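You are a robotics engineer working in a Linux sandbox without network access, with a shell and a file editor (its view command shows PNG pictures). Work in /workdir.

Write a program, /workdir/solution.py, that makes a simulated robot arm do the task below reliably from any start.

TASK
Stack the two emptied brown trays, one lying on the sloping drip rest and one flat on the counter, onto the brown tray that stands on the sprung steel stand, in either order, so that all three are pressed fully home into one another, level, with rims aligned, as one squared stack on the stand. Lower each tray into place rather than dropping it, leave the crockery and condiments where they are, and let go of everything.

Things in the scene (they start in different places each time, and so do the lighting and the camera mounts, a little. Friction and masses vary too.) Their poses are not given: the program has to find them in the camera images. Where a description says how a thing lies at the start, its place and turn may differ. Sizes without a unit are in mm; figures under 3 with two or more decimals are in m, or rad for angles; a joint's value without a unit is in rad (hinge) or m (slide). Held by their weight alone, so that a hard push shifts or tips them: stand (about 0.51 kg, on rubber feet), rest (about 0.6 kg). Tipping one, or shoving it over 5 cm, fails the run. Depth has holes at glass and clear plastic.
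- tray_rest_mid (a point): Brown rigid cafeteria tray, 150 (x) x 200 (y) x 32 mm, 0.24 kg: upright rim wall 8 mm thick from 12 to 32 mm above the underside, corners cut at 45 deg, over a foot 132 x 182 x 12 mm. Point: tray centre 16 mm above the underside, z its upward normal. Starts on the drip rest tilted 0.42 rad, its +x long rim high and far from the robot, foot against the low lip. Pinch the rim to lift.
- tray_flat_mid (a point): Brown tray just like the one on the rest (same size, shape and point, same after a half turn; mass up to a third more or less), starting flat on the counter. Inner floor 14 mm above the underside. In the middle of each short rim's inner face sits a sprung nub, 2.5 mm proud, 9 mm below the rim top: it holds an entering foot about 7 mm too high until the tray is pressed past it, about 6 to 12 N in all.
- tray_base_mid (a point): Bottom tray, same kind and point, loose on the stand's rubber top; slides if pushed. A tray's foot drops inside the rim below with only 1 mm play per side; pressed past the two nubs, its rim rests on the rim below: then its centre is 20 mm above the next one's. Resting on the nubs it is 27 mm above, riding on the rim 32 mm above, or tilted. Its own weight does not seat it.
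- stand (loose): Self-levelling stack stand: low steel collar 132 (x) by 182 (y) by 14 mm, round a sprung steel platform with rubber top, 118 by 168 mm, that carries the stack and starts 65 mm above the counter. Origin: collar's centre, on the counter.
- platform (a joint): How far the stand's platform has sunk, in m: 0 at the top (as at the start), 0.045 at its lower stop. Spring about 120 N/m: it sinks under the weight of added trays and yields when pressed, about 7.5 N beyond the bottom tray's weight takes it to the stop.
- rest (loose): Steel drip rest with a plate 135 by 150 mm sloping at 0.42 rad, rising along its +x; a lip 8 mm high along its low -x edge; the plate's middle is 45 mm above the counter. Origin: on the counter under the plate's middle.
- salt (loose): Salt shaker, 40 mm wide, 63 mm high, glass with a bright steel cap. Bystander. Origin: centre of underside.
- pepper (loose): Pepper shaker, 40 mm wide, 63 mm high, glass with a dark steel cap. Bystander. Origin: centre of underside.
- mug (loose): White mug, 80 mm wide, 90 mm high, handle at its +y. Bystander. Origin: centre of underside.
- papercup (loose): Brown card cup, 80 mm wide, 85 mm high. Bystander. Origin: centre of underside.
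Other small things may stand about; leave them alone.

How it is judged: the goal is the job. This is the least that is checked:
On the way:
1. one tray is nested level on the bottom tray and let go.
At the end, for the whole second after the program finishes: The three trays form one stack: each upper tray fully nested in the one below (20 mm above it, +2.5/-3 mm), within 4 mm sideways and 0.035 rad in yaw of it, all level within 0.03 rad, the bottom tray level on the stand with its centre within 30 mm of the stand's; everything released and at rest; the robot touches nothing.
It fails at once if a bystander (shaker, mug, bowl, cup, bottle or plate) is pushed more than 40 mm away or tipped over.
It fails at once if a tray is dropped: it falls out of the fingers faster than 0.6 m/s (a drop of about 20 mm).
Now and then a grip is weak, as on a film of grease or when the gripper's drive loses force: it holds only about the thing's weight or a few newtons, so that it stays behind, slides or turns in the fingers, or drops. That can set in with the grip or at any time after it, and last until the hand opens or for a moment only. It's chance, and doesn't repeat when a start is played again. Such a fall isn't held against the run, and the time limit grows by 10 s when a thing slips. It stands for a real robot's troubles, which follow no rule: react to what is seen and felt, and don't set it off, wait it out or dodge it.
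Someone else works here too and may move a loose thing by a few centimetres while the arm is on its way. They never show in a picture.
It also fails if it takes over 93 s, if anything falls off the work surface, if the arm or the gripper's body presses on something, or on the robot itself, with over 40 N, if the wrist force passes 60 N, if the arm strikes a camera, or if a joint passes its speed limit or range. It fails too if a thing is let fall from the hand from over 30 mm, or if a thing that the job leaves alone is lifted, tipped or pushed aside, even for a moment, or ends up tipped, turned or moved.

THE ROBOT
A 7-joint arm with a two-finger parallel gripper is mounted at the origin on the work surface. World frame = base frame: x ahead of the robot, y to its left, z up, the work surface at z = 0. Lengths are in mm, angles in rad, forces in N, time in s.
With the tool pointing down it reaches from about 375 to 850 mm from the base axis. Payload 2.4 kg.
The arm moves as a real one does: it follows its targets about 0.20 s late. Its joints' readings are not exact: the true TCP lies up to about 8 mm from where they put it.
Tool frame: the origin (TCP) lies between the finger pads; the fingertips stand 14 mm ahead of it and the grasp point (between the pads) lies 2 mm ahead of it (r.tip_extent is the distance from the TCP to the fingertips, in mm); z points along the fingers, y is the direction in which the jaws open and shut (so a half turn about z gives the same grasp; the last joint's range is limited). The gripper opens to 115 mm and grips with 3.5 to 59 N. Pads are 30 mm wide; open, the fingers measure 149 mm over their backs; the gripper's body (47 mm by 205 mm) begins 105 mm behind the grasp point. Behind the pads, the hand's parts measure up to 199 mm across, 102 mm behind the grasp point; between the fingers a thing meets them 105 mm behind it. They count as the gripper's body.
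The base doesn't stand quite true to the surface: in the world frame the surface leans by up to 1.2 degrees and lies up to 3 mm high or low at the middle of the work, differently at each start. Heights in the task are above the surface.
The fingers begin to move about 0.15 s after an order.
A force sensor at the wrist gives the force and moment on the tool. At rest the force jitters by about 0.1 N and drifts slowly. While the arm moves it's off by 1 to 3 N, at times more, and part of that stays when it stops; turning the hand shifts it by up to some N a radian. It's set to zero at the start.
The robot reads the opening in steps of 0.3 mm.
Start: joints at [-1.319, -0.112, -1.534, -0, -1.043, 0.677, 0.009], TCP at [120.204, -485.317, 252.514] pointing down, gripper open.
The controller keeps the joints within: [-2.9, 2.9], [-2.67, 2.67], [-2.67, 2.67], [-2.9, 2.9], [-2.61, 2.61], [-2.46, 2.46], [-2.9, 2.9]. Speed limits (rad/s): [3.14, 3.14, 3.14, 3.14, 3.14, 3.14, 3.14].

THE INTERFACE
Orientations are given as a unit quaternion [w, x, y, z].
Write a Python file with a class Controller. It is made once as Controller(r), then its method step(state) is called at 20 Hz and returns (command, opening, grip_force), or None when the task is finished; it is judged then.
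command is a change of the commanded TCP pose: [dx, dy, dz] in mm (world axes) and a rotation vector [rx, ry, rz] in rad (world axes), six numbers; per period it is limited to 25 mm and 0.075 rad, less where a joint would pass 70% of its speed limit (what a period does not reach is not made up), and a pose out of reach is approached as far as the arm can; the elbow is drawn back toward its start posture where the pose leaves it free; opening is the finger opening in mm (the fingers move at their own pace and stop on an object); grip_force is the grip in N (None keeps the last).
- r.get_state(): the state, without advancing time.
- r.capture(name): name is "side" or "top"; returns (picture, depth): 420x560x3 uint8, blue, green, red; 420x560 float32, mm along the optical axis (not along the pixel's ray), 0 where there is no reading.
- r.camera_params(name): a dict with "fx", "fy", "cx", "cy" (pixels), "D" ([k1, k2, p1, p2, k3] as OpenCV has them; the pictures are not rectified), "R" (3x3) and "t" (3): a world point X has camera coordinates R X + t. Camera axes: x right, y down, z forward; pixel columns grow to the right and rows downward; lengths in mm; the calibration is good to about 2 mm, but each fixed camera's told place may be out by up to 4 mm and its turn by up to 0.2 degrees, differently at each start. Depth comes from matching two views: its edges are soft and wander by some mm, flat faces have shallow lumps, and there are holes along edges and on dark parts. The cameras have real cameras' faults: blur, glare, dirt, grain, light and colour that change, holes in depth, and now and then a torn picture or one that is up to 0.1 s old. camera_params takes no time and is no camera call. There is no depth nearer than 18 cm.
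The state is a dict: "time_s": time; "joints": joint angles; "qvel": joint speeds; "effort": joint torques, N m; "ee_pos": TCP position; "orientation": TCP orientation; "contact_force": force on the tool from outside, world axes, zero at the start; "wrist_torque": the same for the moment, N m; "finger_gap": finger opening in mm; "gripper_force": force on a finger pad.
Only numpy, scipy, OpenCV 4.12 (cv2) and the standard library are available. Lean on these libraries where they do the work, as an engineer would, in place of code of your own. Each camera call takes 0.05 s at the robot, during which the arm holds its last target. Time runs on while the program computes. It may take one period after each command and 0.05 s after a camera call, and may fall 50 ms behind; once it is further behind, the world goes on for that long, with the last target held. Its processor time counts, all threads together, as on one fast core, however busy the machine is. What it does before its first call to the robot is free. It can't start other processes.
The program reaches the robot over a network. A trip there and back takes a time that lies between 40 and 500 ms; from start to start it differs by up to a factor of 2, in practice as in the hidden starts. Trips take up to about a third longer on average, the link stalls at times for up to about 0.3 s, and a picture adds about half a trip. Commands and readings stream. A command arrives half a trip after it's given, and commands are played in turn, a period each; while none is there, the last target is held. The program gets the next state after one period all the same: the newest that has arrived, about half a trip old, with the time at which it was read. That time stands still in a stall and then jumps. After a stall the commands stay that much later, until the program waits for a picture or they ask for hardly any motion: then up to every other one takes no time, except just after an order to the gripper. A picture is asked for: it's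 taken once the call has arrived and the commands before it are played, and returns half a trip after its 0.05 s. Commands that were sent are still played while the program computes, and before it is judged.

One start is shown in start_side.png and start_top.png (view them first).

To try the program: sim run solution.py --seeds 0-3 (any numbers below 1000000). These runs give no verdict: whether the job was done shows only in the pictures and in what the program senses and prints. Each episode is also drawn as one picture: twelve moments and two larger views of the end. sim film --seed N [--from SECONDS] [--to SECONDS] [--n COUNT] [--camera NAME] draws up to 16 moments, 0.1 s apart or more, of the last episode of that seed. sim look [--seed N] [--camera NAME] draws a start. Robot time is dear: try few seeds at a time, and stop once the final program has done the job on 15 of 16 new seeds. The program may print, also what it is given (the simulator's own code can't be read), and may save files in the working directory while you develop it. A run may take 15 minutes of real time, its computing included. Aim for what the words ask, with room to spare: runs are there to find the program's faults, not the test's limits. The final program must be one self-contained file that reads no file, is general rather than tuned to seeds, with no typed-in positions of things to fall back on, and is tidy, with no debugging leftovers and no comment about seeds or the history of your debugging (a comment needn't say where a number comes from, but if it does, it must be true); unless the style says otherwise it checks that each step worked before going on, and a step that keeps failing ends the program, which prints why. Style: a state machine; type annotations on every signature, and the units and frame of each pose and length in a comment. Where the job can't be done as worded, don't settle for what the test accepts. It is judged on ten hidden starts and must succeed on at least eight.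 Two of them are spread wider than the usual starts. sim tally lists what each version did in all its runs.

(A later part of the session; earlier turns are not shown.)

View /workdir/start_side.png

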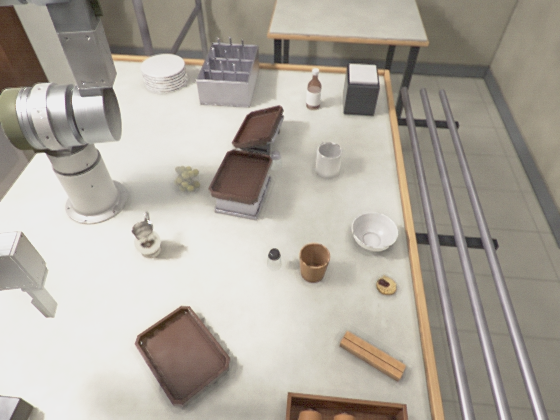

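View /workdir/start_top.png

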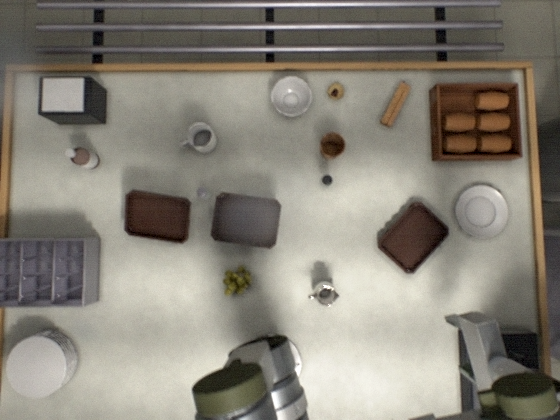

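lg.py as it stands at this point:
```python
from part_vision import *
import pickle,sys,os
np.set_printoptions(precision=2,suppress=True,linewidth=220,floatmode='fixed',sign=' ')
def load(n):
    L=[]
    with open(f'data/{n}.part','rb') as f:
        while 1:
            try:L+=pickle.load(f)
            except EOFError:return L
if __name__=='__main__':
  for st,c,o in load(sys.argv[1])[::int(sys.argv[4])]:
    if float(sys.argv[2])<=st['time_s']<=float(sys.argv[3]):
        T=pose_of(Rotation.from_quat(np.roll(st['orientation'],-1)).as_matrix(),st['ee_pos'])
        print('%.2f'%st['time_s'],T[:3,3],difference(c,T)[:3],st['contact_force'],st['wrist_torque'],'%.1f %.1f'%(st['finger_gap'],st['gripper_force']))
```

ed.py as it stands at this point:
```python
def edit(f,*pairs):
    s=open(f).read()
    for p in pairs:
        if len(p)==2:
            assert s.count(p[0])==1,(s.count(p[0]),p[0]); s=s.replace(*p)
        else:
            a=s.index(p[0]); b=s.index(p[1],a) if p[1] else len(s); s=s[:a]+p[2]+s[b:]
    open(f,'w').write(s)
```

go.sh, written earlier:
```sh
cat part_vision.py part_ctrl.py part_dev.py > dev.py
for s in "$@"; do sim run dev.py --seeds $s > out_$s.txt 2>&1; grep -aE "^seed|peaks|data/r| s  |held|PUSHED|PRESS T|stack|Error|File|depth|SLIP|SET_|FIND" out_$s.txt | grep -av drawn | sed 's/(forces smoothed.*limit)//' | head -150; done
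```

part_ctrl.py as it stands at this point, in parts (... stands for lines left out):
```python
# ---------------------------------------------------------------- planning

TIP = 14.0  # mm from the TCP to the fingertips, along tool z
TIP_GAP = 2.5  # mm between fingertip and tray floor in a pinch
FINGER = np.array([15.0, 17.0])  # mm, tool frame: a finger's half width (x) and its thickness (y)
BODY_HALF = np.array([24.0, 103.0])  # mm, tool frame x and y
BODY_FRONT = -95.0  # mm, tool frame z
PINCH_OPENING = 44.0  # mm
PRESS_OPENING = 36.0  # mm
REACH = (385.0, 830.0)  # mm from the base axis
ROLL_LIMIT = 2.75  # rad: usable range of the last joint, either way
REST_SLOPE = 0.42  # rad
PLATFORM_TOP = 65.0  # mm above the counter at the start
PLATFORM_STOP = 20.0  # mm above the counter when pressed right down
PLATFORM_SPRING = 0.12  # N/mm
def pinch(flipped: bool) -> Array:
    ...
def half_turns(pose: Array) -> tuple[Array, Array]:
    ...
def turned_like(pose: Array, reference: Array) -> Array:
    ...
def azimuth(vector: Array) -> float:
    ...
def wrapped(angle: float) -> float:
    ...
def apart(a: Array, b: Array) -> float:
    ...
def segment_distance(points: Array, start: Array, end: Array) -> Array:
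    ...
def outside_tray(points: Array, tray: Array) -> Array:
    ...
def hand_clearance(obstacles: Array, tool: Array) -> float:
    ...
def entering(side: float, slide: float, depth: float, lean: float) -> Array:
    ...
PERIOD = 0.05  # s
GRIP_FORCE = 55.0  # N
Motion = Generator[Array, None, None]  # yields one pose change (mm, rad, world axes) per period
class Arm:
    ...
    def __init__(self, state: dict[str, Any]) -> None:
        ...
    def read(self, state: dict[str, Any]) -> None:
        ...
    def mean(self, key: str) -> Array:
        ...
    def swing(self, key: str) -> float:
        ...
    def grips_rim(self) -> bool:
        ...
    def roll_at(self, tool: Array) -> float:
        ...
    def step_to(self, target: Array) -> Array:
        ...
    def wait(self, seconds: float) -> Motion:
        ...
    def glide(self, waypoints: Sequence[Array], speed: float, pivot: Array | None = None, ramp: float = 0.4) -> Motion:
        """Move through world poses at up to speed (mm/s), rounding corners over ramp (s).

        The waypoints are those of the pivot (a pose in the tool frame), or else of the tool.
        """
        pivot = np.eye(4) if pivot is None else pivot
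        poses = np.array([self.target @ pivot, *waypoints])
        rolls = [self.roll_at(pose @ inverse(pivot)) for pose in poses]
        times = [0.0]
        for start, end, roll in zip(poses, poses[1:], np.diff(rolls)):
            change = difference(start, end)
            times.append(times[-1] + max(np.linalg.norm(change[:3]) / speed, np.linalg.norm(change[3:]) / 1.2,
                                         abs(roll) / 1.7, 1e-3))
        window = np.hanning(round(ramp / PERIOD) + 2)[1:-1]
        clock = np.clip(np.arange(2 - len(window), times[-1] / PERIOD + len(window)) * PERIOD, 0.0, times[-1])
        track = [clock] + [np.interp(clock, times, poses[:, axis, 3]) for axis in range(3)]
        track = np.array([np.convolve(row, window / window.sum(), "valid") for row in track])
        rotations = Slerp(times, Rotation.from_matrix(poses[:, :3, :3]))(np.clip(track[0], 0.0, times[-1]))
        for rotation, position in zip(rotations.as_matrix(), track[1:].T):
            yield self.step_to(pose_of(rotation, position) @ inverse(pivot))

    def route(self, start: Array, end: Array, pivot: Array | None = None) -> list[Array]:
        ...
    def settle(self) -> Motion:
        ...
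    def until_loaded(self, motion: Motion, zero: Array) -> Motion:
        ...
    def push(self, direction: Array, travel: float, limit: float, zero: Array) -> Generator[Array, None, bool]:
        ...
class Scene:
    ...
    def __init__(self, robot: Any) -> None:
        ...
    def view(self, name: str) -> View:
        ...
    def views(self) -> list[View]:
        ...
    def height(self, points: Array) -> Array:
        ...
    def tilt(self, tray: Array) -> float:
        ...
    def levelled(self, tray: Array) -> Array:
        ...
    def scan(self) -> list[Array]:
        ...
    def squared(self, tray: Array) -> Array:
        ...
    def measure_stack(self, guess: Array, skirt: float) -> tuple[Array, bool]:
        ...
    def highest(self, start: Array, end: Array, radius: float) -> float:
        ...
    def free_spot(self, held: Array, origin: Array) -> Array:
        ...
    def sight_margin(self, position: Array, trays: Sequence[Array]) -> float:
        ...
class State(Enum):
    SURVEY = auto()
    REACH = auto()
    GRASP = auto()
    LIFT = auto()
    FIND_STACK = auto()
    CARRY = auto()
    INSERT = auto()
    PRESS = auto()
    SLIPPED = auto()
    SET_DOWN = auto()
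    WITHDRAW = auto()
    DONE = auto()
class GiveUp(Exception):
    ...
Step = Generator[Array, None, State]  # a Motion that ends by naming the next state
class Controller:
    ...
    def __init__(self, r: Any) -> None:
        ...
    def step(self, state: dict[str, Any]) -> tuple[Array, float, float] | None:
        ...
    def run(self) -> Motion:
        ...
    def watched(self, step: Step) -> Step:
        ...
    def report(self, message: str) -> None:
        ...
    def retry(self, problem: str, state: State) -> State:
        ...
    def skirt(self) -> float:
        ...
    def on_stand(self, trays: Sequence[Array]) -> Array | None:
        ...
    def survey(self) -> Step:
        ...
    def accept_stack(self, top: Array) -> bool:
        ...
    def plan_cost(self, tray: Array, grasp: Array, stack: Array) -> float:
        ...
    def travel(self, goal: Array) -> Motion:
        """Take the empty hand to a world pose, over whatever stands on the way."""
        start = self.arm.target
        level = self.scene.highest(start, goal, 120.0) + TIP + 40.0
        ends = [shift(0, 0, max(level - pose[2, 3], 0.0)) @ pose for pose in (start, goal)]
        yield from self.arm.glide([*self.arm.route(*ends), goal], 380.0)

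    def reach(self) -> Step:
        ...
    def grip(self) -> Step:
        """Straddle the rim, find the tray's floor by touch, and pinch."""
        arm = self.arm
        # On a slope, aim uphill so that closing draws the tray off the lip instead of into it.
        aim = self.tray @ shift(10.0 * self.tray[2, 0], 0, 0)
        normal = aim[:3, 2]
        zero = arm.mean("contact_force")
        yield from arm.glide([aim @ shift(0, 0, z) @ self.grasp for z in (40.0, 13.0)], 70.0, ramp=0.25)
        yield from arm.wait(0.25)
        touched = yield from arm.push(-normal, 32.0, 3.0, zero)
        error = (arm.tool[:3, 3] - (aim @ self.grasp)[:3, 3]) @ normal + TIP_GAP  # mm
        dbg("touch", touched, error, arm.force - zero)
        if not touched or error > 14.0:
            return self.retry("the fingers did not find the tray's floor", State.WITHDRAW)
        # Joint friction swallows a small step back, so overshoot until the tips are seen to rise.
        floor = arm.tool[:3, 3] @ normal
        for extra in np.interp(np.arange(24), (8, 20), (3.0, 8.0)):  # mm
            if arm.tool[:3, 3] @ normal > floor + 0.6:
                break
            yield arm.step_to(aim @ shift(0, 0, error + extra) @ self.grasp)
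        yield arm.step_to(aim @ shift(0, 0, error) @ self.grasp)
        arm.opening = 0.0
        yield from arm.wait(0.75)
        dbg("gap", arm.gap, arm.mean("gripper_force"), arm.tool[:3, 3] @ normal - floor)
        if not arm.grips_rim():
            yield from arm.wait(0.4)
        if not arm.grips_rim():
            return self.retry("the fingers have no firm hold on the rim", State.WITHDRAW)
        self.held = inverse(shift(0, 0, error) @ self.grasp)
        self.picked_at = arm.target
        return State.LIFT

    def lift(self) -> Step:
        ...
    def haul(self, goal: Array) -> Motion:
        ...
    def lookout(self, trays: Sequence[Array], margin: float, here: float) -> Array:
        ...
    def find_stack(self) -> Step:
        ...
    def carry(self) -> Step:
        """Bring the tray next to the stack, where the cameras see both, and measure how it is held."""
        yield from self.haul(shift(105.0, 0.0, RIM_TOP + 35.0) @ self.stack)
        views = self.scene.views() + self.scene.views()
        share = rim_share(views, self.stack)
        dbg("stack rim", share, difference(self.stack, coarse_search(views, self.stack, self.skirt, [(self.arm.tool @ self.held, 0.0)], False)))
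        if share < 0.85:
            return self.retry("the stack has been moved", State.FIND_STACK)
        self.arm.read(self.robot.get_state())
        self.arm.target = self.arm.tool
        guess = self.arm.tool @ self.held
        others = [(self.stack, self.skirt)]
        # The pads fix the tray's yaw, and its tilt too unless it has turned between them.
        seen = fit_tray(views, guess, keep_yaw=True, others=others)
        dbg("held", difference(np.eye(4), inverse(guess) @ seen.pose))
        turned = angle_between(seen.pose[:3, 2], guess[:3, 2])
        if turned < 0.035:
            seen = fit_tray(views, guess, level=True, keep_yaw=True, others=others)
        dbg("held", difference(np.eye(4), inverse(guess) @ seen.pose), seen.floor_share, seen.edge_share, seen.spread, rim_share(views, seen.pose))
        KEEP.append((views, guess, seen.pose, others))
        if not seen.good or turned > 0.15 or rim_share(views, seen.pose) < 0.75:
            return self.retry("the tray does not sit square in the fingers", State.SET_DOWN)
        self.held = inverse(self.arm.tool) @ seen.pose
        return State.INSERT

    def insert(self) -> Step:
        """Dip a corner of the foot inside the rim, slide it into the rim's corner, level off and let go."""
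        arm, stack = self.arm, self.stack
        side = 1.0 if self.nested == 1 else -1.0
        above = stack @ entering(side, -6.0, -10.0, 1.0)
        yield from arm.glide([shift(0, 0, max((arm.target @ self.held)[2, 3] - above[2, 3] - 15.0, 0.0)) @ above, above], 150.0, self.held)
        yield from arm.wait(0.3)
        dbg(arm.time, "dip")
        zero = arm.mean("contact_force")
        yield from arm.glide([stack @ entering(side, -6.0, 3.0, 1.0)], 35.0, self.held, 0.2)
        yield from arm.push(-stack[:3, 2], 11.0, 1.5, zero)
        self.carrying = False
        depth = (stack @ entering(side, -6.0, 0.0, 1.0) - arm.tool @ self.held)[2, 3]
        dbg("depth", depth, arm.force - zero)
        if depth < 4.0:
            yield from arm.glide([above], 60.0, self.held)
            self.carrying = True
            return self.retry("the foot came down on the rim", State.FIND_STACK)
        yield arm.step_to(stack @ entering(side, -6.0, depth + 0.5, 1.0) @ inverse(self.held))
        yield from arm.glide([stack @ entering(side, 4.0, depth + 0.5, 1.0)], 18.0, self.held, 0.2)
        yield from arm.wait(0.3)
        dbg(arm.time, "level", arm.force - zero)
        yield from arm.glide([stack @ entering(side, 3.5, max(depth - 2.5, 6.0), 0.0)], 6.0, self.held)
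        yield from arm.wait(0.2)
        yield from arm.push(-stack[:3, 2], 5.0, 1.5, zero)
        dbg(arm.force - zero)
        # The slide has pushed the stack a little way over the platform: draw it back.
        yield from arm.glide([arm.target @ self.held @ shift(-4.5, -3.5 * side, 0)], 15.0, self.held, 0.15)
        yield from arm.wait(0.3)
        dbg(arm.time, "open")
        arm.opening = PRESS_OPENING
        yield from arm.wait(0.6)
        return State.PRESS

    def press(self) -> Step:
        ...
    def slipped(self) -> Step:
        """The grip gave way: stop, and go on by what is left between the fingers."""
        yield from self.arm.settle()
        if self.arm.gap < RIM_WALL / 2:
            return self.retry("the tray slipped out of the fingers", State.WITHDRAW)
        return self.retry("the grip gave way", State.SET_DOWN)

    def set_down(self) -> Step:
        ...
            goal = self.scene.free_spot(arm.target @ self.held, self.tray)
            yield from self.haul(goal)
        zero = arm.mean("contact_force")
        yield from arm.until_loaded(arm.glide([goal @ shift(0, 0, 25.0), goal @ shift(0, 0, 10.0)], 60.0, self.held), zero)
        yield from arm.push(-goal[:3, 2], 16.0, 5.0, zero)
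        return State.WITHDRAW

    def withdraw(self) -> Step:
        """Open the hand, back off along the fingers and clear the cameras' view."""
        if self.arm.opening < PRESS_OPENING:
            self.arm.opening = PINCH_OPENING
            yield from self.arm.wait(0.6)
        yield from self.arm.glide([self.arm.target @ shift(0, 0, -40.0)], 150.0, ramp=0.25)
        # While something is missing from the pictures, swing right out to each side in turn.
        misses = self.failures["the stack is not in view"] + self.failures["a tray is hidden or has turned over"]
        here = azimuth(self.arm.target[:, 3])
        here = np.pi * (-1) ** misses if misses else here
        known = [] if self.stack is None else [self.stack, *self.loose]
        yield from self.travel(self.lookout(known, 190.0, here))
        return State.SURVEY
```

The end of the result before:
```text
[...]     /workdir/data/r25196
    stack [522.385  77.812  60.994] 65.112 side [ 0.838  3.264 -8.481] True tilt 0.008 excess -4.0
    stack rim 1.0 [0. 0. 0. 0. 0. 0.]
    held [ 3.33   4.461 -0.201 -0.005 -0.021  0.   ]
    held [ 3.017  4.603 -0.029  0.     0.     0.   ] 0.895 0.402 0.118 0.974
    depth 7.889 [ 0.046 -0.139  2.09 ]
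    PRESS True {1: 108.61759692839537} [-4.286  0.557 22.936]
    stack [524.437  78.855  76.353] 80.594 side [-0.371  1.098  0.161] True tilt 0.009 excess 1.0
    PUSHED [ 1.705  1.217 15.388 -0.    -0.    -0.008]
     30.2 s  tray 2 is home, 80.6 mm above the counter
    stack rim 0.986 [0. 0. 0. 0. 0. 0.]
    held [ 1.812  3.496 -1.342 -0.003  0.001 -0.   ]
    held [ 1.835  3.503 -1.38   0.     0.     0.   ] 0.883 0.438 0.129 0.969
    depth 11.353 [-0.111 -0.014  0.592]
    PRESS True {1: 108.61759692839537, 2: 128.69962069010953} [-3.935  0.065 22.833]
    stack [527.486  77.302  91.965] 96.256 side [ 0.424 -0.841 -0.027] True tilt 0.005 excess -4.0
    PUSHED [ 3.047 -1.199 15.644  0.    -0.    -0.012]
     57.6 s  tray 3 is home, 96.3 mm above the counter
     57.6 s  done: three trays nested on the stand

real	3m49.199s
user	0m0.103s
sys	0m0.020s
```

```bash
cd /workdir; sim tally | tail -3; python3 lg.py r54525 36.8 42 2; grep -aE "touch|gap|plan|normal|tray \[" out_7-10.txt | tail -22; grep -aE "^ +[0-9.]+ [A-Za-z_]+" out_3-4.txt | tail -28
```

```text
version 6, dev.py: 5 runs, on seeds 3,6-9; peak wrist force 25 N, highest fall 1 mm, largest shift of a thing to be left alone 2 mm
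version 7, dev.py: 6 runs, on seeds 3-4,7-10; peak wrist force 26 N, highest fall 0 mm, largest shift of a thing to be left alone 6 mm
The program as it stands hasn't run.
36.88 [ 549.06  295.69  107.46] [-1.45 -0.33  2.45] [ 1.21 -0.74  0.66] [ 0.05  0.50 -0.01] 43.9 0.0
36.98 [ 549.45  295.67  106.54] [-1.45 -0.34  2.44] [ 1.42 -0.89  0.78] [ 0.05  0.52 -0.01] 43.9 0.0
37.08 [ 549.88  295.64  105.55] [-1.41 -0.34  2.37] [ 1.49 -0.92  0.46] [ 0.07  0.50 -0.02] 43.9 0.0
37.18 [ 550.27  295.62  104.63] [-1.41 -0.34  2.37] [ 1.09 -0.84  0.72] [ 0.04  0.50 -0.00] 43.9 0.0
37.27 [ 550.51  295.60  104.14] [ 1.84 -0.55 -5.18] [-0.93 -0.55  2.69] [-0.02  0.82 -0.06] 43.9 1.1
37.38 [ 551.29  295.76  104.07] [ 2.62 -0.38 -5.25] [-1.87 -0.86  8.71] [-0.17  0.74 -0.09] 43.9 4.2
37.48 [ 551.52  295.82  104.09] [ 2.85 -0.32 -5.23] [-0.27 -1.21  7.02] [-0.19  0.47 -0.07] 43.9 3.4
37.58 [ 550.94  295.43  104.34] [ 2.28 -0.71 -4.98] [ 1.20 -0.48 -0.18] [ 0.05  0.51  0.00] 43.9 0.0
37.68 [ 550.82  294.73  106.21] [ 0.97 -1.34 -0.35] [ 1.76 -0.63  0.09] [ 0.03  0.45 -0.02] 43.9 0.0
37.78 [ 550.35  294.17  107.21] [ 0.51 -1.90  0.65] [ 1.09 -0.55  0.35] [ 0.01  0.49 -0.02] 43.9 0.0
37.88 [ 550.03  294.00  106.77] [ 0.19 -2.07  0.21] [ 0.79 -0.54  0.14] [ 0.02  0.54 -0.02] 43.9 0.0
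37.98 [ 550.29  294.39  107.16] [ 0.45 -1.68  0.60] [ 1.44 -0.26  0.24] [ 0.04  0.49 -0.02] 35.3 0.0
38.08 [ 549.13  294.35  106.47] [-0.71 -1.72 -0.08] [-1.37 -1.16 -0.21] [-0.02  0.89 -0.01] 24.4 0.6
38.17 [ 549.40  294.79  106.69] [-0.44 -1.28  0.13] [ 0.06 -0.59 -0.53] [ 0.04  0.68 -0.03] 12.1 0.2
38.28 [ 549.39  294.90  106.77] [-0.45 -1.17  0.21] [ 0.62 -0.73 -0.19] [-0.00  0.70 -0.00] 7.7 55.0
38.38 [ 549.35  294.93  106.75] [-0.49 -1.14  0.19] [ 0.68 -0.90 -0.11] [-0.01  0.71 -0.02] 7.7 55.0
38.48 [ 549.33  294.98  106.75] [ 0.06 -1.13 -1.15] [ 0.77 -0.98 -0.20] [-0.01  0.71 -0.02] 8.0 7.1
38.58 [ 549.28  295.03  106.73] [ 0.01 -1.07 -1.17] [ 0.71 -0.86 -0.02] [-0.01  0.67  0.00] 8.0 6.7
38.68 [ 549.00  295.33  106.60] [-0.27 -0.78 -1.30] [ 0.81 -0.79 -0.61] [ 0.00  0.68  0.02] 8.0 6.7
38.77 [ 548.83  295.54  106.55] [-0.44 -0.56 -1.35] [ 0.89 -1.07 -0.81] [ 0.00  0.69  0.01] 8.0 6.7
38.88 [ 548.61  295.51  106.49] [-0.66 -0.60 -1.41] [ 0.91 -0.72 -0.26] [ 0.07  0.67 -0.01] 8.0 6.7
38.98 [ 548.48  295.45  106.44] [ 0.10 -0.05 -0.42] [ 0.88 -0.25 -0.57] [ 0.10  0.66 -0.02] 8.0 6.7
39.08 [ 548.36  295.36  106.47] [ 0.79 -0.25 -2.62] [ 0.64 -0.50 -0.52] [ 0.10  0.74 -0.02] 8.0 6.7
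39.17 [ 548.30  295.35  106.66] [ 2.39 -0.50 -6.94] [ 0.46 -0.42 -0.56] [ 0.07  0.79 -0.01] 8.0 6.7
39.28 [ 548.12  295.46  106.98] [  4.27  -0.69 -12.19] [ 0.83 -0.72 -0.81] [ 0.08  0.65 -0.00] 8.0 6.7
39.38 [ 546.62  295.25  109.23] [  4.58  -1.17 -14.90] [ 1.21 -0.26 -2.63] [ 0.04  0.62 -0.03] 7.7 55.0
39.48 [ 545.28  295.59  114.43] [  3.74  -0.97 -11.34] [ 1.24 -0.55 -2.32] [ 0.00  0.60 -0.02] 7.7 55.0
39.58 [ 544.28  296.64  120.85] [ 1.43  0.12 -2.08] [ 0.91 -0.84 -1.92] [ 0.05  0.57 -0.00] 7.7 55.0
39.68 [ 543.44  297.25  125.25] [-1.24  0.85  6.60] [ 0.67 -0.94 -1.90] [ 0.03  0.58  0.00] 7.7 55.0
39.77 [ 543.39  297.36  125.84] [-2.30  1.02  9.56] [ 1.55 -0.28 -1.90] [ 0.08  0.51  0.03] 7.7 55.0
39.88 [ 542.98  296.97  125.09] [-2.93  0.65  9.32] [ 0.70 -1.16 -1.88] [-0.03  0.60 -0.01] 7.7 55.0
39.98 [ 543.31  297.58  122.80] [-2.81  1.27  7.51] [ 0.85 -0.85 -2.06] [ 0.04  0.58 -0.02] 7.7 55.0
40.08 [ 543.82  297.93  119.52] [-2.69  1.65  5.14] [ 1.06 -0.88 -2.27] [ 0.02  0.61 -0.02] 7.7 55.0
40.18 [ 545.52  298.65  118.92] [-1.38  2.40  5.47] [ 1.61 -0.44 -1.43] [ 0.08  0.56  0.01] 7.7 55.0
40.28 [ 546.08  297.91  117.62] [-1.22  1.68  5.09] [ 1.53 -1.01 -1.92] [ 0.02  0.60 -0.01] 7.7 55.0
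40.38 [ 547.05  297.95  116.86] [-0.64  1.75  5.25] [ 1.44 -0.74 -1.88] [ 0.04  0.56  0.00] 7.7 55.0
40.48 [ 547.67  297.82  115.89] [-0.41  1.63  5.19] [ 1.49 -0.63 -1.84] [ 0.04  0.55  0.00] 7.7 55.0
40.58 [ 547.63  297.36  114.33] [-0.84  1.20  4.56] [ 0.96 -0.39 -1.81] [ 0.05  0.61 -0.01] 7.7 55.0
40.68 [ 548.02  296.69  112.90] [-0.84  0.56  4.04] [ 1.12 -0.76 -1.24] [ 0.04  0.58 -0.02] 7.7 55.0
40.77 [ 548.51  296.66  112.06] [-0.75  0.55  4.12] [ 0.68 -0.65 -1.33] [ 0.04  0.58  0.00] 7.7 55.0
40.88 [ 548.93  296.50  110.99] [-0.72  0.42  3.98] [ 0.97 -0.56 -1.94] [ 0.03  0.58 -0.01] 7.7 55.0
40.98 [ 549.31  296.43  110.11] [-0.73  0.37  4.01] [ 0.81 -0.72 -0.90] [ 0.01  0.67 -0.03] 7.7 55.0
41.08 [ 549.79  296.44  109.37] [-0.65  0.41  4.19] [ 0.74 -0.60 -0.14] [-0.03  0.74 -0.04] 7.7 55.0
41.18 [ 550.28  296.53  109.16] [-0.35  0.51  4.44] [-1.47 -1.02  3.99] [-0.17  0.82 -0.03] 7.7 55.0
41.27 [ 551.42  296.76  109.10] [ 0.79  0.74  4.38] [-2.00 -1.74  7.89] [-0.32  0.63 -0.06] 7.7 55.1
41.38 [ 552.38  296.97  109.03] [ 1.75  0.95  4.31] [-2.63 -1.87 10.11] [-0.42  0.52 -0.08] 7.7 55.1
41.48 [ 551.48  296.54  106.38] [ 0.85  0.52  1.65] [ 0.35 -0.88 -0.32] [ 0.05  0.69  0.02] 15.2 0.3
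41.58 [ 551.74  296.51  106.11] [ 1.11  0.49  1.39] [ 1.47 -0.42  0.41] [ 0.07  0.49 -0.03] 26.1 0.0
41.68 [ 551.69  296.44  106.07] [ 1.06  0.42  1.35] [ 1.33 -0.82  0.09] [ 0.03  0.51  0.01] 39.3 0.0
41.77 [ 551.70  296.42  106.10] [ 1.31  0.39  0.81] [ 1.53 -0.92  0.40] [ 0.04  0.48 -0.02] 43.3 0.0
41.88 [ 551.67  296.42  106.08] [ 4.23  0.19 -6.11] [ 1.25 -0.78  0.12] [ 0.04  0.50 -0.01] 43.9 0.0
41.98 [ 551.70  296.45  106.13] [  9.91  -0.14 -19.27] [ 1.37 -0.77  0.19] [ 0.04  0.50 -0.01] 43.9 0.0
    tray [ 654.347 -115.838   -1.47 ] -0.266 0.0 1.768
    tray [ 561.156 -334.001   63.201] 65.182 0.0 2.973
    tray [492.663 301.649  49.665] 44.497 0.42 3.051
    plan 1.109 103.267 0.986
    touch True -2.335 [-1.273  0.141  5.754]
    gap 7.749 44.033 5.357
    normal 0.004
    normal 0.02
    tray [ 561.842 -332.096   79.843] 81.958 0.0 2.966
    tray [492.691 301.487  50.25 ] 45.116 0.42 3.052
    plan 1.574 98.787 0.985
    touch True -1.322 [-2.335  0.438  2.453]
    gap 8.036 46.136 2.849
    normal 0.011
    normal 0.003
    tray [ 561.763 -332.575   80.119] 82.398 0.0 2.966
    tray [496.729 306.426  49.748] 44.636 0.42 3.056
    plan 1.295 94.584 0.985
    touch True -0.963 [-1.972  0.045  2.643]
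    gap 7.749 55.001 3.218
    normal 0.003
    tray [ 562.325 -335.012   94.539] 96.833 0.0 2.955
     65.0 s  tray 3 is home, 96.4 mm above the counter
     65.0 s  done: three trays nested on the stand
    0.0 SURVEY
    0.367 REACH
    5.25 GRASP
    9.442 LIFT
    10.142 CARRY
    15.325 INSERT
    16.85 dip
    19.5 level [-1.266 -0.478  0.52 ]
    21.958 open
    22.558 PRESS
    27.808 WITHDRAW
    29.308 SURVEY
     30.2 s  tray 2 is home, 80.6 mm above the counter
    30.25 REACH
    33.842 GRASP
    38.267 LIFT
    38.975 CARRY
    43.258 INSERT
    44.742 dip
    47.683 level [-2.4    2.011  0.096]
    50.442 open
    51.042 PRESS
    55.133 WITHDRAW
    56.642 SURVEY
     57.6 s  tray 3 is home, 96.3 mm above the counter
     57.6 s  done: three trays nested on the stand
```

```bash
cd /workdir; python3 - <<'E'
from ed import edit
edit('part_ctrl.py',
("PINCH_OPENING = 44.0","PINCH_OPENING = 50.0"),
("shift(10.0 * self.tray[2, 0], 0, 0)","shift(6.0 * self.tray[2, 0], 0, 0)"),
("[*self.arm.route(*ends), goal], 380.0)","[*self.arm.route(*ends), goal], 450.0, ramp=0.5)"),
("np.linalg.norm(change[3:]) / 1.2,","np.linalg.norm(change[3:]) / 1.35,"),
("        share = rim_share(views, self.stack)\n","        others = [(self.stack",'''        self.arm.read(self.robot.get_state())
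        self.arm.target = self.arm.tool
        guess = self.arm.tool @ self.held
        share = rim_share(views, self.stack)
        drift = apart(self.stack, coarse_search(views, self.stack, self.skirt, [(guess, 0.0)], False))  # mm
        dbg("stack rim", share, drift)
        if share < 0.8 or drift > 7.0:
            return self.retry("the stack has been moved", State.FIND_STACK)
'''),
('''        return self.retry("the grip gave way", State.SET_DOWN)''','''        if self.arm.grips_rim():
            return self.retry("the grip faltered", State.LIFT)
        return self.retry("the grip is too weak", State.SET_DOWN)'''),
("        zero = arm.mean(\"contact_force\")\n        yield from arm.until_loaded","    def withdraw",'''        above = apply(inverse(goal), (arm.target @ self.held)[:3, 3])[2]  # mm
        zero = arm.mean("contact_force")
        if above > 10.0:
            descent = [goal @ shift(0, 0, min(above, 25.0)), goal @ shift(0, 0, 10.0)]
            yield from arm.until_loaded(arm.glide(descent, 50.0, self.held), zero)
        if above > 2.0:
            yield from arm.push(-goal[:3, 2], min(above, 10.0) + 5.0, 4.0, zero)
        return State.WITHDRAW

'''))
open('part_inj.py','w').write('''
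Dev=Controller
class Controller(Dev):
    t0=None;done=False
    def mode(s): return {33600:'weak',12482:'miss',25804:'blip',25196:'stack',28826:'weak',46293:'missx'}.get(int(abs(s.rec.camera_params('top')['t'][0])*1000))
    def carry(s):
        if s.t0 is None:
            s.t0=s.arm.time+1.6
            if s.mode()=='stack': s.stack=shift(0,16,0)@s.stack
        return (yield from super().carry())
    def insert(s):
        if s.mode() in('miss','missx') and not s.done: s.done=True;s.held=s.held@(shift(0,12,0) if s.mode()=='miss' else shift(10,0,0))
        return (yield from super().insert())
    def step(s,st):
        c=super().step(st)
        if c and s.t0 and st['time_s']>s.t0 and not s.done and s.mode() in('weak','blip'):
            if c[1]>0 or s.mode()=='blip' and st['time_s']>s.t0+.3: s.done=True
            else: c=(c[0],c[1],6.7)
        return c
''')
E
sed -i 's/part_dev.py >/part_dev.py $INJ >/' go.sh; INJ=part_inj.py bash go.sh 0-1 4-5; grep -ah drawn out_0-1.txt out_4-5.txt; sim tally | tail -2
```

```text
seed 0: ran (76.95 s, 1.28 s of it while the program computed)
  peaks : {'wrist_N': 26.89, 'joint_speed': 0.54}
    /workdir/data/r33600
    stack [ 374.974 -295.368   65.055] 65.027 side [5.054 2.225 0.088] True tilt 0.002 excess 4.0
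    12.392 SLIPPED
     13.4 s  the tray slipped out of the fingers
    stack [ 369.36  -296.922   65.24 ] 65.203 side [-0.515 -0.724 -0.051] True tilt 0.007 excess -3.0
    stack rim 1.0 0.0
    held [  6.672 -10.717  -8.793   0.001   0.038   0.   ]
    held [  6.672 -10.717  -8.793   0.001   0.038   0.   ] 0.947 0.607 0.101 0.997
    depth 8.567 [-0.116 -0.252  2.045]
    PRESS True {1: 101.41610534501271} [-2.672  3.385 24.879]
    stack [ 370.746 -297.651   75.695] 75.612 side [ 0.913  6.544 -0.215] True tilt 0.003 excess -2.0
    PUSHED [ 1.433 -0.459 10.464 -0.    -0.    -0.006]
     46.2 s  tray 2 is home, 75.6 mm above the counter
    stack rim 1.0 0.0
    held [ 7.244  1.836 -3.594 -0.007  0.016 -0.   ]
    held [ 7.641  1.949 -3.712  0.     0.     0.   ] 0.927 0.634 0.1 0.988
    depth 9.009 [-0.388 -0.108  1.742]
    PRESS True {1: 101.41610534501271, 2: 121.33784977867585} [-2.843  3.001 23.865]
    stack [ 370.848 -299.537   95.942] 95.904 side [0.932 5.881 0.403] True tilt 0.005 excess 1.0
    PUSHED [ 0.272 -1.622 20.268 -0.     0.001 -0.014]
     74.8 s  tray 3 is home, 95.9 mm above the counter
     74.8 s  done: three trays nested on the stand
seed 1: ran (91.2 s, 1.69 s of it while the program computed)
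  peaks : {'wrist_N': 22.67, 'joint_speed': 0.42}
    /workdir/data/r12482
    stack [539.87  291.682  61.068] 65.271 side [-3.811  7.847  1.063] True tilt 0.014 excess 7.0
    stack rim 0.976 2.0
    held [ 3.045  7.818 -2.593  0.005  0.035  0.   ]
    held [ 3.045  7.818 -2.593  0.005  0.035  0.   ] 0.789 0.464 0.137 0.949
    depth 7.786 [ 0.013 -0.372  2.441]
    PRESS True {1: 112.17738113410103} [-3.428 -1.337 21.075]
    stack [543.102 284.584  79.641] 83.718 side [-2.097 14.41   1.394] True tilt 0.087 excess -2.0
    PUSHED [ 1.786 -7.407 18.647  0.     0.     0.008]
     28.0 s  a tray lies askew on the stack
    35.767 FIND_STACK
    stack [544.405 293.189  61.222] 65.477 side [-0.018  0.09   0.233] True tilt 0.006 excess -1.0
    stack rim 0.996 2.0
    held [ 3.276 -3.465 -4.6    0.01   0.015  0.   ]
    held [ 3.472 -3.747 -4.844  0.     0.     0.   ] 0.814 0.527 0.129 0.986
    depth 8.825 [-0.198  0.144  1.698]
    PRESS True {1: 105.03498032471536} [-3.486 -1.512 21.94 ]
    stack [545.587 293.229  73.163] 77.514 side [ 0.129 -0.473  0.087] True tilt 0.013 excess -2.0
    PUSHED [ 0.969 -0.056 11.96   0.     0.     0.002]
     60.5 s  tray 2 is home, 77.5 mm above the counter
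    stack rim 0.992 2.0
    held [ 3.542 12.808  0.143  0.008  0.013  0.   ]
    held [ 3.668 12.338  0.042  0.     0.     0.   ] 0.789 0.562 0.136 1.0
    depth 8.841 [-0.382  0.046  2.53 ]
    PRESS True {1: 105.03498032471536, 2: 125.16087749324963} [-4.03  -0.735 21.174]
    stack [548.789 291.377  92.209] 96.52 side [-0.106 -0.438  0.659] True tilt 0.002 excess -1.0
    PUSHED [ 2.594 -2.161 19.106 -0.    -0.    -0.015]
     89.2 s  tray 3 is home, 96.5 mm above the counter
     89.2 s  done: three trays nested on the stand
seed 4: ran (67.04 s, 1.27 s of it while the program computed)
  peaks : {'wrist_N': 29.17, 'joint_speed': 0.45}
    /workdir/data/r25196
    stack [522.385  77.812  60.994] 65.112 side [ 0.838  3.264 -8.481] True tilt 0.008 excess -4.0
    stack rim 0.595 16.124
     14.8 s  the stack has been moved
    14.808 FIND_STACK
    stack [522.164  77.816  61.129] 65.313 side [ 1.139 -0.017  0.11 ] True tilt 0.006 excess -2.0
    stack rim 0.995 2.828
    held [ 4.287  4.878 -0.853 -0.    -0.012  0.   ]
    held [ 4.141  4.911 -0.789  0.     0.     0.   ] 0.891 0.402 0.126 0.974
    depth 8.588 [-0.367  0.228  2.43 ]
    PRESS True {1: 108.69003316247289} [-4.248  0.248 25.415]
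    stack [523.297  78.97   75.984] 80.103 side [-0.855  0.44   0.053] True tilt 0.008 excess 0.0
    PUSHED [ 0.79   1.205 14.873  0.     0.    -0.008]
     38.3 s  tray 2 is home, 80.1 mm above the counter
    stack rim 0.966 0.0
    held [ 3.14   3.024  0.077 -0.011 -0.001  0.   ]
    held [ 3.093  3.147 -0.045  0.     0.     0.   ] 0.866 0.366 0.123 0.947
    depth 11.296 [ 0.214 -0.023  0.705]
    PRESS True {1: 108.69003316247289, 2: 128.58279932993008} [-3.916 -0.492 23.253]
    stack [525.18   77.737  92.155] 96.456 side [-0.305 -0.639  0.298] True tilt 0.008 excess -3.0
    PUSHED [ 1.838 -1.051 16.189 -0.    -0.    -0.011]
     64.9 s  tray 3 is home, 96.5 mm above the counter
     64.9 s  done: three trays nested on the stand
seed 5: ran (79.72 s, 1.39 s of it while the program computed)
  peaks : {'wrist_N': 23.71, 'joint_speed': 0.55}
    /workdir/data/r25804
    stack [ 478.691 -342.553   52.578] 65.29 side [ 0.195 -0.314 -4.667] True tilt 0.009 excess -4.0
    10.642 SLIPPED
     11.7 s  the grip faltered
    stack rim 0.989 2.0
    held [ -6.763  -9.754 -25.169  -0.25    0.265  -0.033]
    held [ -6.763  -9.754 -25.169  -0.25    0.265  -0.033] 0.891 0.339 0.132 0.974
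     15.8 s  the tray does not sit square in the fingers
    15.825 SET_DOWN
    stack [ 478.718 -342.5     52.82 ] 65.3 side [0.015 0.039 0.378] True tilt 0.01 excess -3.0
    stack rim 0.995 2.0
    held [ 3.966 -0.382  1.229  0.012 -0.001 -0.   ]
    held [ 4.024 -0.624  1.352  0.     0.     0.   ] 0.83 0.473 0.113 0.985
    depth 8.04 [-0.226  0.348  2.266]
    PRESS True {1: 107.41992643177669} [-3.491  2.913 22.28 ]
    stack [ 479.165 -342.819   63.487] 76.158 side [-0.366 -0.309 -0.091] True tilt 0.015 excess -3.0
    PUSHED [ 0.451 -0.091 10.671  0.     0.    -0.007]
     50.2 s  tray 2 is home, 76.2 mm above the counter
    stack rim 0.984 0.0
    held [ 4.3   -7.633  0.209 -0.008 -0.016  0.   ]
    held [ 4.001 -7.441  0.207  0.     0.     0.   ] 0.866 0.455 0.118 0.993
    depth 8.349 [-0.352  0.829  2.764]
    PRESS True {1: 107.41992643177669, 2: 127.59981986059807} [-2.905  2.518 21.602]
    stack [ 480.376 -344.231   83.72 ] 96.482 side [0.106 1.046 0.233] True tilt 0.016 excess 0.0
    PUSHED [ 1.299 -0.926 20.256  0.    -0.    -0.007]
     77.7 s  tray 3 is home, 96.5 mm above the counter
     77.7 s  done: three trays nested on the stand
seed 0 drawn, picture: /workdir/pics/film_28_0.png
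seed 1 drawn, picture: /workdir/pics/film_28_1.png
seed 4 drawn, picture: /workdir/pics/film_30_4.png
seed 5 drawn, picture: /workdir/pics/film_30_5.png
version 8, dev.py: 4 runs, on seeds 0-1,4-5; peak wrist force 29 N, highest fall 14 mm, largest shift of a thing to be left alone 67 mm
The program as it stands hasn't run.
```

```bash
cd /workdir; sim film --seed 0 --from 12 --to 13.6 --n 9 --camera side; sim film --seed 5 --from 15 --to 24 --n 9 --camera side; python3 lg.py r33600 11.9 13.2 1;  grep -aE "touch|gap" out_0-1.txt; python3 lg.py r12482 6.8 10 2; grep -a "tray \[" out_0-1.txt | head -6
```

View /workdir/pics/film_28_0.png

View /workdir/pics/film_30_5.png

```text
picture: /workdir/pics/part_3_0.png
picture: /workdir/pics/part_4_5.png
11.90 [534.02 -35.98 153.98] [14.48 28.63 -2.10] [-2.14 -2.84 -4.22] [ 0.13  0.26 -0.04] 7.7 55.0
11.95 [533.55 -36.94 154.61] [20.40 39.60 -1.68] [-1.83 -2.36 -4.73] [ 0.18  0.26 -0.01] 7.7 55.0
11.99 [533.20 -39.00 155.78] [27.25 51.09 -0.73] [-2.47 -2.05 -4.45] [ 0.21  0.28 -0.04] 7.7 55.0
12.05 [532.38 -43.84 157.86] [ 34.14  60.88   1.09] [-1.44 -1.98 -3.71] [ 0.16  0.09 -0.02] 7.7 55.0
12.09 [530.01 -48.54 158.69] [ 39.68  71.36   1.67] [-0.80 -1.85 -3.02] [ 0.18  0.09 -0.02] 7.7 55.0
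12.14 [525.26 -55.79 158.76] [ 42.85  79.48   1.49] [-1.74 -2.13 -4.06] [ 0.21  0.25 -0.02] 7.7 55.0
12.19 [519.82 -65.05 158.63] [ 45.27  85.61   1.10] [-2.25 -2.49 -4.01] [ 0.20  0.26 -0.02] 7.7 55.0
12.24 [514.09 -76.17 158.86] [ 47.33  89.92   1.07] [-2.20 -1.72 -4.11] [ 0.16  0.25 -0.03] 7.7 55.0
12.29 [508.10 -88.90 159.42] [ 49.06  92.65   1.37] [-2.16 -2.26 -3.24] [ 0.07  0.12 -0.04] 8.3 6.8
12.34 [ 501.98 -102.98  160.21] [ 50.60  94.06   1.90] [-1.55 -2.62 -2.51] [-0.04  0.05 -0.04] 9.5 7.0
12.39 [ 495.19 -117.63  160.78] [ 43.81  79.41   2.48] [-2.15 -2.95 -4.00] [-0.08  0.01 -0.03] 11.5 7.2
12.45 [ 486.49 -134.96  161.10] [ 35.11  62.08   2.79] [-2.77 -3.52 -3.11] [-0.08 -0.02 -0.02] 13.5 7.0
12.49 [ 480.35 -147.29  161.27] [ 28.97  49.76   2.97] [-1.30 -1.05 -3.77] [ 0.22 -0.27  0.10] 14.3 6.2
12.54 [ 472.93 -162.62  161.90] [ 21.55  34.42   3.59] [-2.33 -3.69 -0.13] [-0.19  0.12 -0.03] 7.2 0.0
12.59 [ 465.49 -176.67  162.55] [ 14.11  20.37   4.24] [-4.37 -6.39 -0.34] [-0.40  0.27 -0.05] 2.6 0.0
12.64 [ 460.93 -185.21  162.68] [  9.55  11.83   4.37] [-3.44 -5.30 -0.25] [-0.27  0.18 -0.05] 0.9 0.0
12.69 [ 457.90 -190.15  162.66] [ 6.52  6.89  4.35] [-3.04 -4.55 -0.69] [-0.14  0.14 -0.04] 0.6 0.0
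12.74 [ 455.85 -193.75  162.66] [ 4.47  3.29  4.35] [-2.81 -4.72 -0.16] [-0.18  0.13 -0.04] 0.6 0.0
12.80 [ 454.75 -195.94  162.48] [ 3.37  1.10  4.17] [-2.26 -3.80 -0.33] [-0.14  0.11 -0.05] 0.6 0.0
12.84 [ 454.20 -196.66  161.99] [ 2.82  0.38  3.68] [-2.14 -3.93 -0.14] [-0.11  0.08 -0.05] 0.6 0.0
12.89 [ 453.28 -197.07  161.09] [ 1.90 -0.02  2.78] [-2.35 -4.20 -0.57] [-0.11  0.08 -0.04] 0.6 0.0
12.95 [ 452.34 -197.10  160.20] [ 0.96 -0.06  1.90] [-2.44 -4.14 -0.61] [-0.11  0.13 -0.06] 0.6 0.0
12.99 [ 452.06 -197.16  159.86] [ 0.68 -0.11  1.55] [-2.15 -4.16 -0.36] [-0.11  0.09 -0.05] 0.6 0.0
13.04 [ 451.94 -197.30  159.59] [ 0.56 -0.26  1.28] [-1.95 -4.05 -0.27] [-0.13  0.08 -0.06] 0.6 0.0
13.09 [ 451.77 -197.37  159.36] [ 0.38 -0.33  1.05] [-2.01 -3.81 -0.44] [-0.10  0.08 -0.05] 0.6 0.0
13.14 [ 451.60 -197.42  159.15] [ 0.22 -0.38  0.85] [-1.93 -4.03 -0.34] [-0.12  0.09 -0.06] 0.6 0.0
13.19 [ 451.55 -197.34  159.02] [ 0.17 -0.30  0.71] [-1.96 -3.80 -0.48] [-0.12  0.08 -0.05] 0.6 0.0
    touch True -2.986 [-0.454  0.309  6.081]
    gap 7.749 34.506 3.997
    touch True -3.003 [-0.672  0.316  5.111]
    gap 7.749 33.191 4.532
    touch True -0.279 [-2.147 -0.028  2.773]
    gap 7.749 33.172 2.816
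    touch True 2.732 [ 0.25  -0.069  5.587]
    gap 7.749 44.05 3.737
    touch True -1.785 [-0.833 -0.255  3.489]
    gap 7.749 44.058 3.022
    touch True 2.157 [-2.417  0.672  4.223]
    gap 7.749 44.194 3.766
6.89 [ 421.76  131.95   36.66] [-0.10  0.42  2.78] [ 0.64  2.15 -0.35] [ 0.05 -0.00 -0.06] 49.9 0.0
6.99 [ 421.74  131.95   35.67] [-0.10  0.41  2.79] [ 0.91  2.38 -0.35] [ 0.01 -0.00 -0.04] 49.9 0.0
7.10 [ 421.72  131.95   34.58] [-0.10  0.41  2.71] [ 0.73  2.12 -0.32] [ 0.03  0.00 -0.03] 49.9 0.0
7.20 [ 421.70  131.95   33.59] [-0.10  0.41  2.71] [ 0.50  2.03 -0.35] [ 0.01 -0.01 -0.03] 49.9 0.0
7.30 [ 421.68  131.95   32.59] [-0.10  0.40  2.71] [ 0.48  1.89 -0.53] [ 0.01  0.01 -0.02] 49.9 0.0
7.40 [ 421.67  131.95   31.59] [-0.10  0.40  2.71] [ 0.69  1.92 -0.24] [ 0.02  0.01 -0.03] 49.9 0.0
7.50 [ 421.62  132.06   30.59] [-0.13  0.51  2.71] [ 0.38  2.24 -0.02] [ 0.04  0.02 -0.03] 49.9 0.0
7.60 [ 421.58  132.08   29.58] [-0.15  0.52  2.70] [ 0.56  2.20 -0.26] [ 0.03 -0.01 -0.03] 49.9 0.0
7.70 [ 421.57  132.10   28.58] [-0.14  0.55  2.71] [ 0.73  1.99 -0.26] [ 0.03 -0.01 -0.04] 49.9 0.0
7.80 [ 421.58  132.07   28.10] [-0.27  0.54 -5.51] [-0.05  2.18  5.98] [-0.14  0.22 -0.04] 49.9 3.0
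7.90 [ 421.60  132.07   28.07] [-0.26  0.54 -5.54] [-0.47  2.25  8.41] [-0.23  0.41 -0.08] 49.9 4.3
7.99 [ 421.59  132.07   28.07] [-0.26  0.54 -5.54] [-0.31  2.32  8.39] [-0.21  0.42 -0.07] 49.9 4.2
8.10 [ 421.57  132.07   28.14] [-0.28  0.54 -5.47] [ 0.38  2.14  3.72] [-0.09  0.13 -0.05] 49.9 1.8
8.20 [ 420.98  131.90   28.33] [-0.88  0.37 -5.70] [ 1.26  2.76 -0.51] [ 0.06 -0.04 -0.03] 49.9 0.0
8.30 [ 419.35  131.42   29.25] [-2.44 -0.12 -1.36] [ 0.00  2.16 -0.36] [ 0.03  0.02 -0.04] 49.9 0.0
8.39 [ 420.82  131.86   31.20] [-0.97  0.32  0.59] [ 0.74  2.07 -0.22] [ 0.04 -0.04 -0.05] 49.9 0.0
8.49 [ 421.76  132.15   32.15] [-0.04  0.61  1.54] [ 1.32  2.53 -0.26] [ 0.05 -0.07 -0.05] 49.9 0.0
8.60 [ 421.12  131.99   31.78] [-0.68  0.45  1.16] [ 0.29  2.68 -0.84] [ 0.03 -0.02 -0.05] 47.4 0.0
8.70 [ 421.36  132.04   31.96] [-0.43  0.50  1.35] [ 0.49  2.32 -0.46] [ 0.04 -0.02 -0.02] 36.4 0.0
8.79 [ 421.08  131.70   31.83] [-0.72  0.16  1.22] [ 0.65  0.97 -1.23] [-0.24 -0.01 -0.04] 25.3 0.4
8.89 [ 421.11  131.93   31.89] [-0.68  0.39  1.28] [ 0.17  1.72 -0.21] [-0.05  0.02 -0.04] 12.9 0.2
9.00 [ 421.25  131.93   31.86] [-0.55  0.39  1.25] [ 0.13  1.83 -0.63] [-0.20  0.09 -0.05] 7.7 55.0
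9.09 [ 421.35  131.95   31.86] [-0.45  0.41  0.96] [-0.33  1.82  0.79] [-0.21  0.18 -0.06] 7.7 55.0
9.19 [ 421.35  131.95   31.85] [-0.52  0.42 -2.55] [-1.18  1.66  4.74] [-0.23  0.39 -0.06] 7.7 55.0
9.30 [ 421.99  132.04   31.36] [ 0.01  0.53 -9.75] [-0.03  1.86  1.81] [-0.25  0.16 -0.09] 7.7 27.5
9.39 [ 421.99  132.11   31.36] [ -0.08   0.61 -16.75] [-0.12  2.00  0.06] [-0.21  0.12 -0.06] 7.7 26.4
9.49 [ 421.69  132.07   31.96] [ -0.40   0.57 -23.15] [ 1.03  2.58 -2.84] [-0.06 -0.14  0.02] 7.7 26.4
9.60 [ 420.75  131.90   38.89] [ -1.34   0.40 -21.93] [ 0.29  1.99 -3.25] [ 0.12 -0.00 -0.06] 7.7 55.0
9.70 [ 421.79  132.36   47.11] [ -0.29   0.86 -15.46] [ 0.79  2.58 -3.14] [ 0.30 -0.02 -0.04] 7.7 55.1
9.79 [ 422.44  132.50   54.08] [ 0.36  1.01 -8.72] [ 0.38  1.61 -2.72] [ 0.23 -0.05 -0.04] 7.7 55.1
9.90 [ 422.69  132.60   59.42] [ 0.61  1.10 -6.40] [ 0.41  2.08 -3.21] [ 0.22 -0.05 -0.04] 7.7 55.1
10.00 [ 422.12  132.46   61.26] [  0.03   0.96 -13.68] [ 0.66  2.24 -3.88] [ 0.23 -0.03 -0.02] 7.7 55.1
    tray [589.802 -80.899   1.875] -0.64 0.0 2.455
    tray [ 374.993 -295.374   65.071] 65.043 0.0 2.973
    tray [385.718 335.42   52.357] 44.671 0.42 3.067
    tray [ 555.188 -190.043    1.031] -0.2 0.0 0.77
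    tray [ 369.357 -296.914   65.236] 65.199 0.0 3.04
    tray [385.706 335.391  52.229] 44.492 0.42 3.067
```

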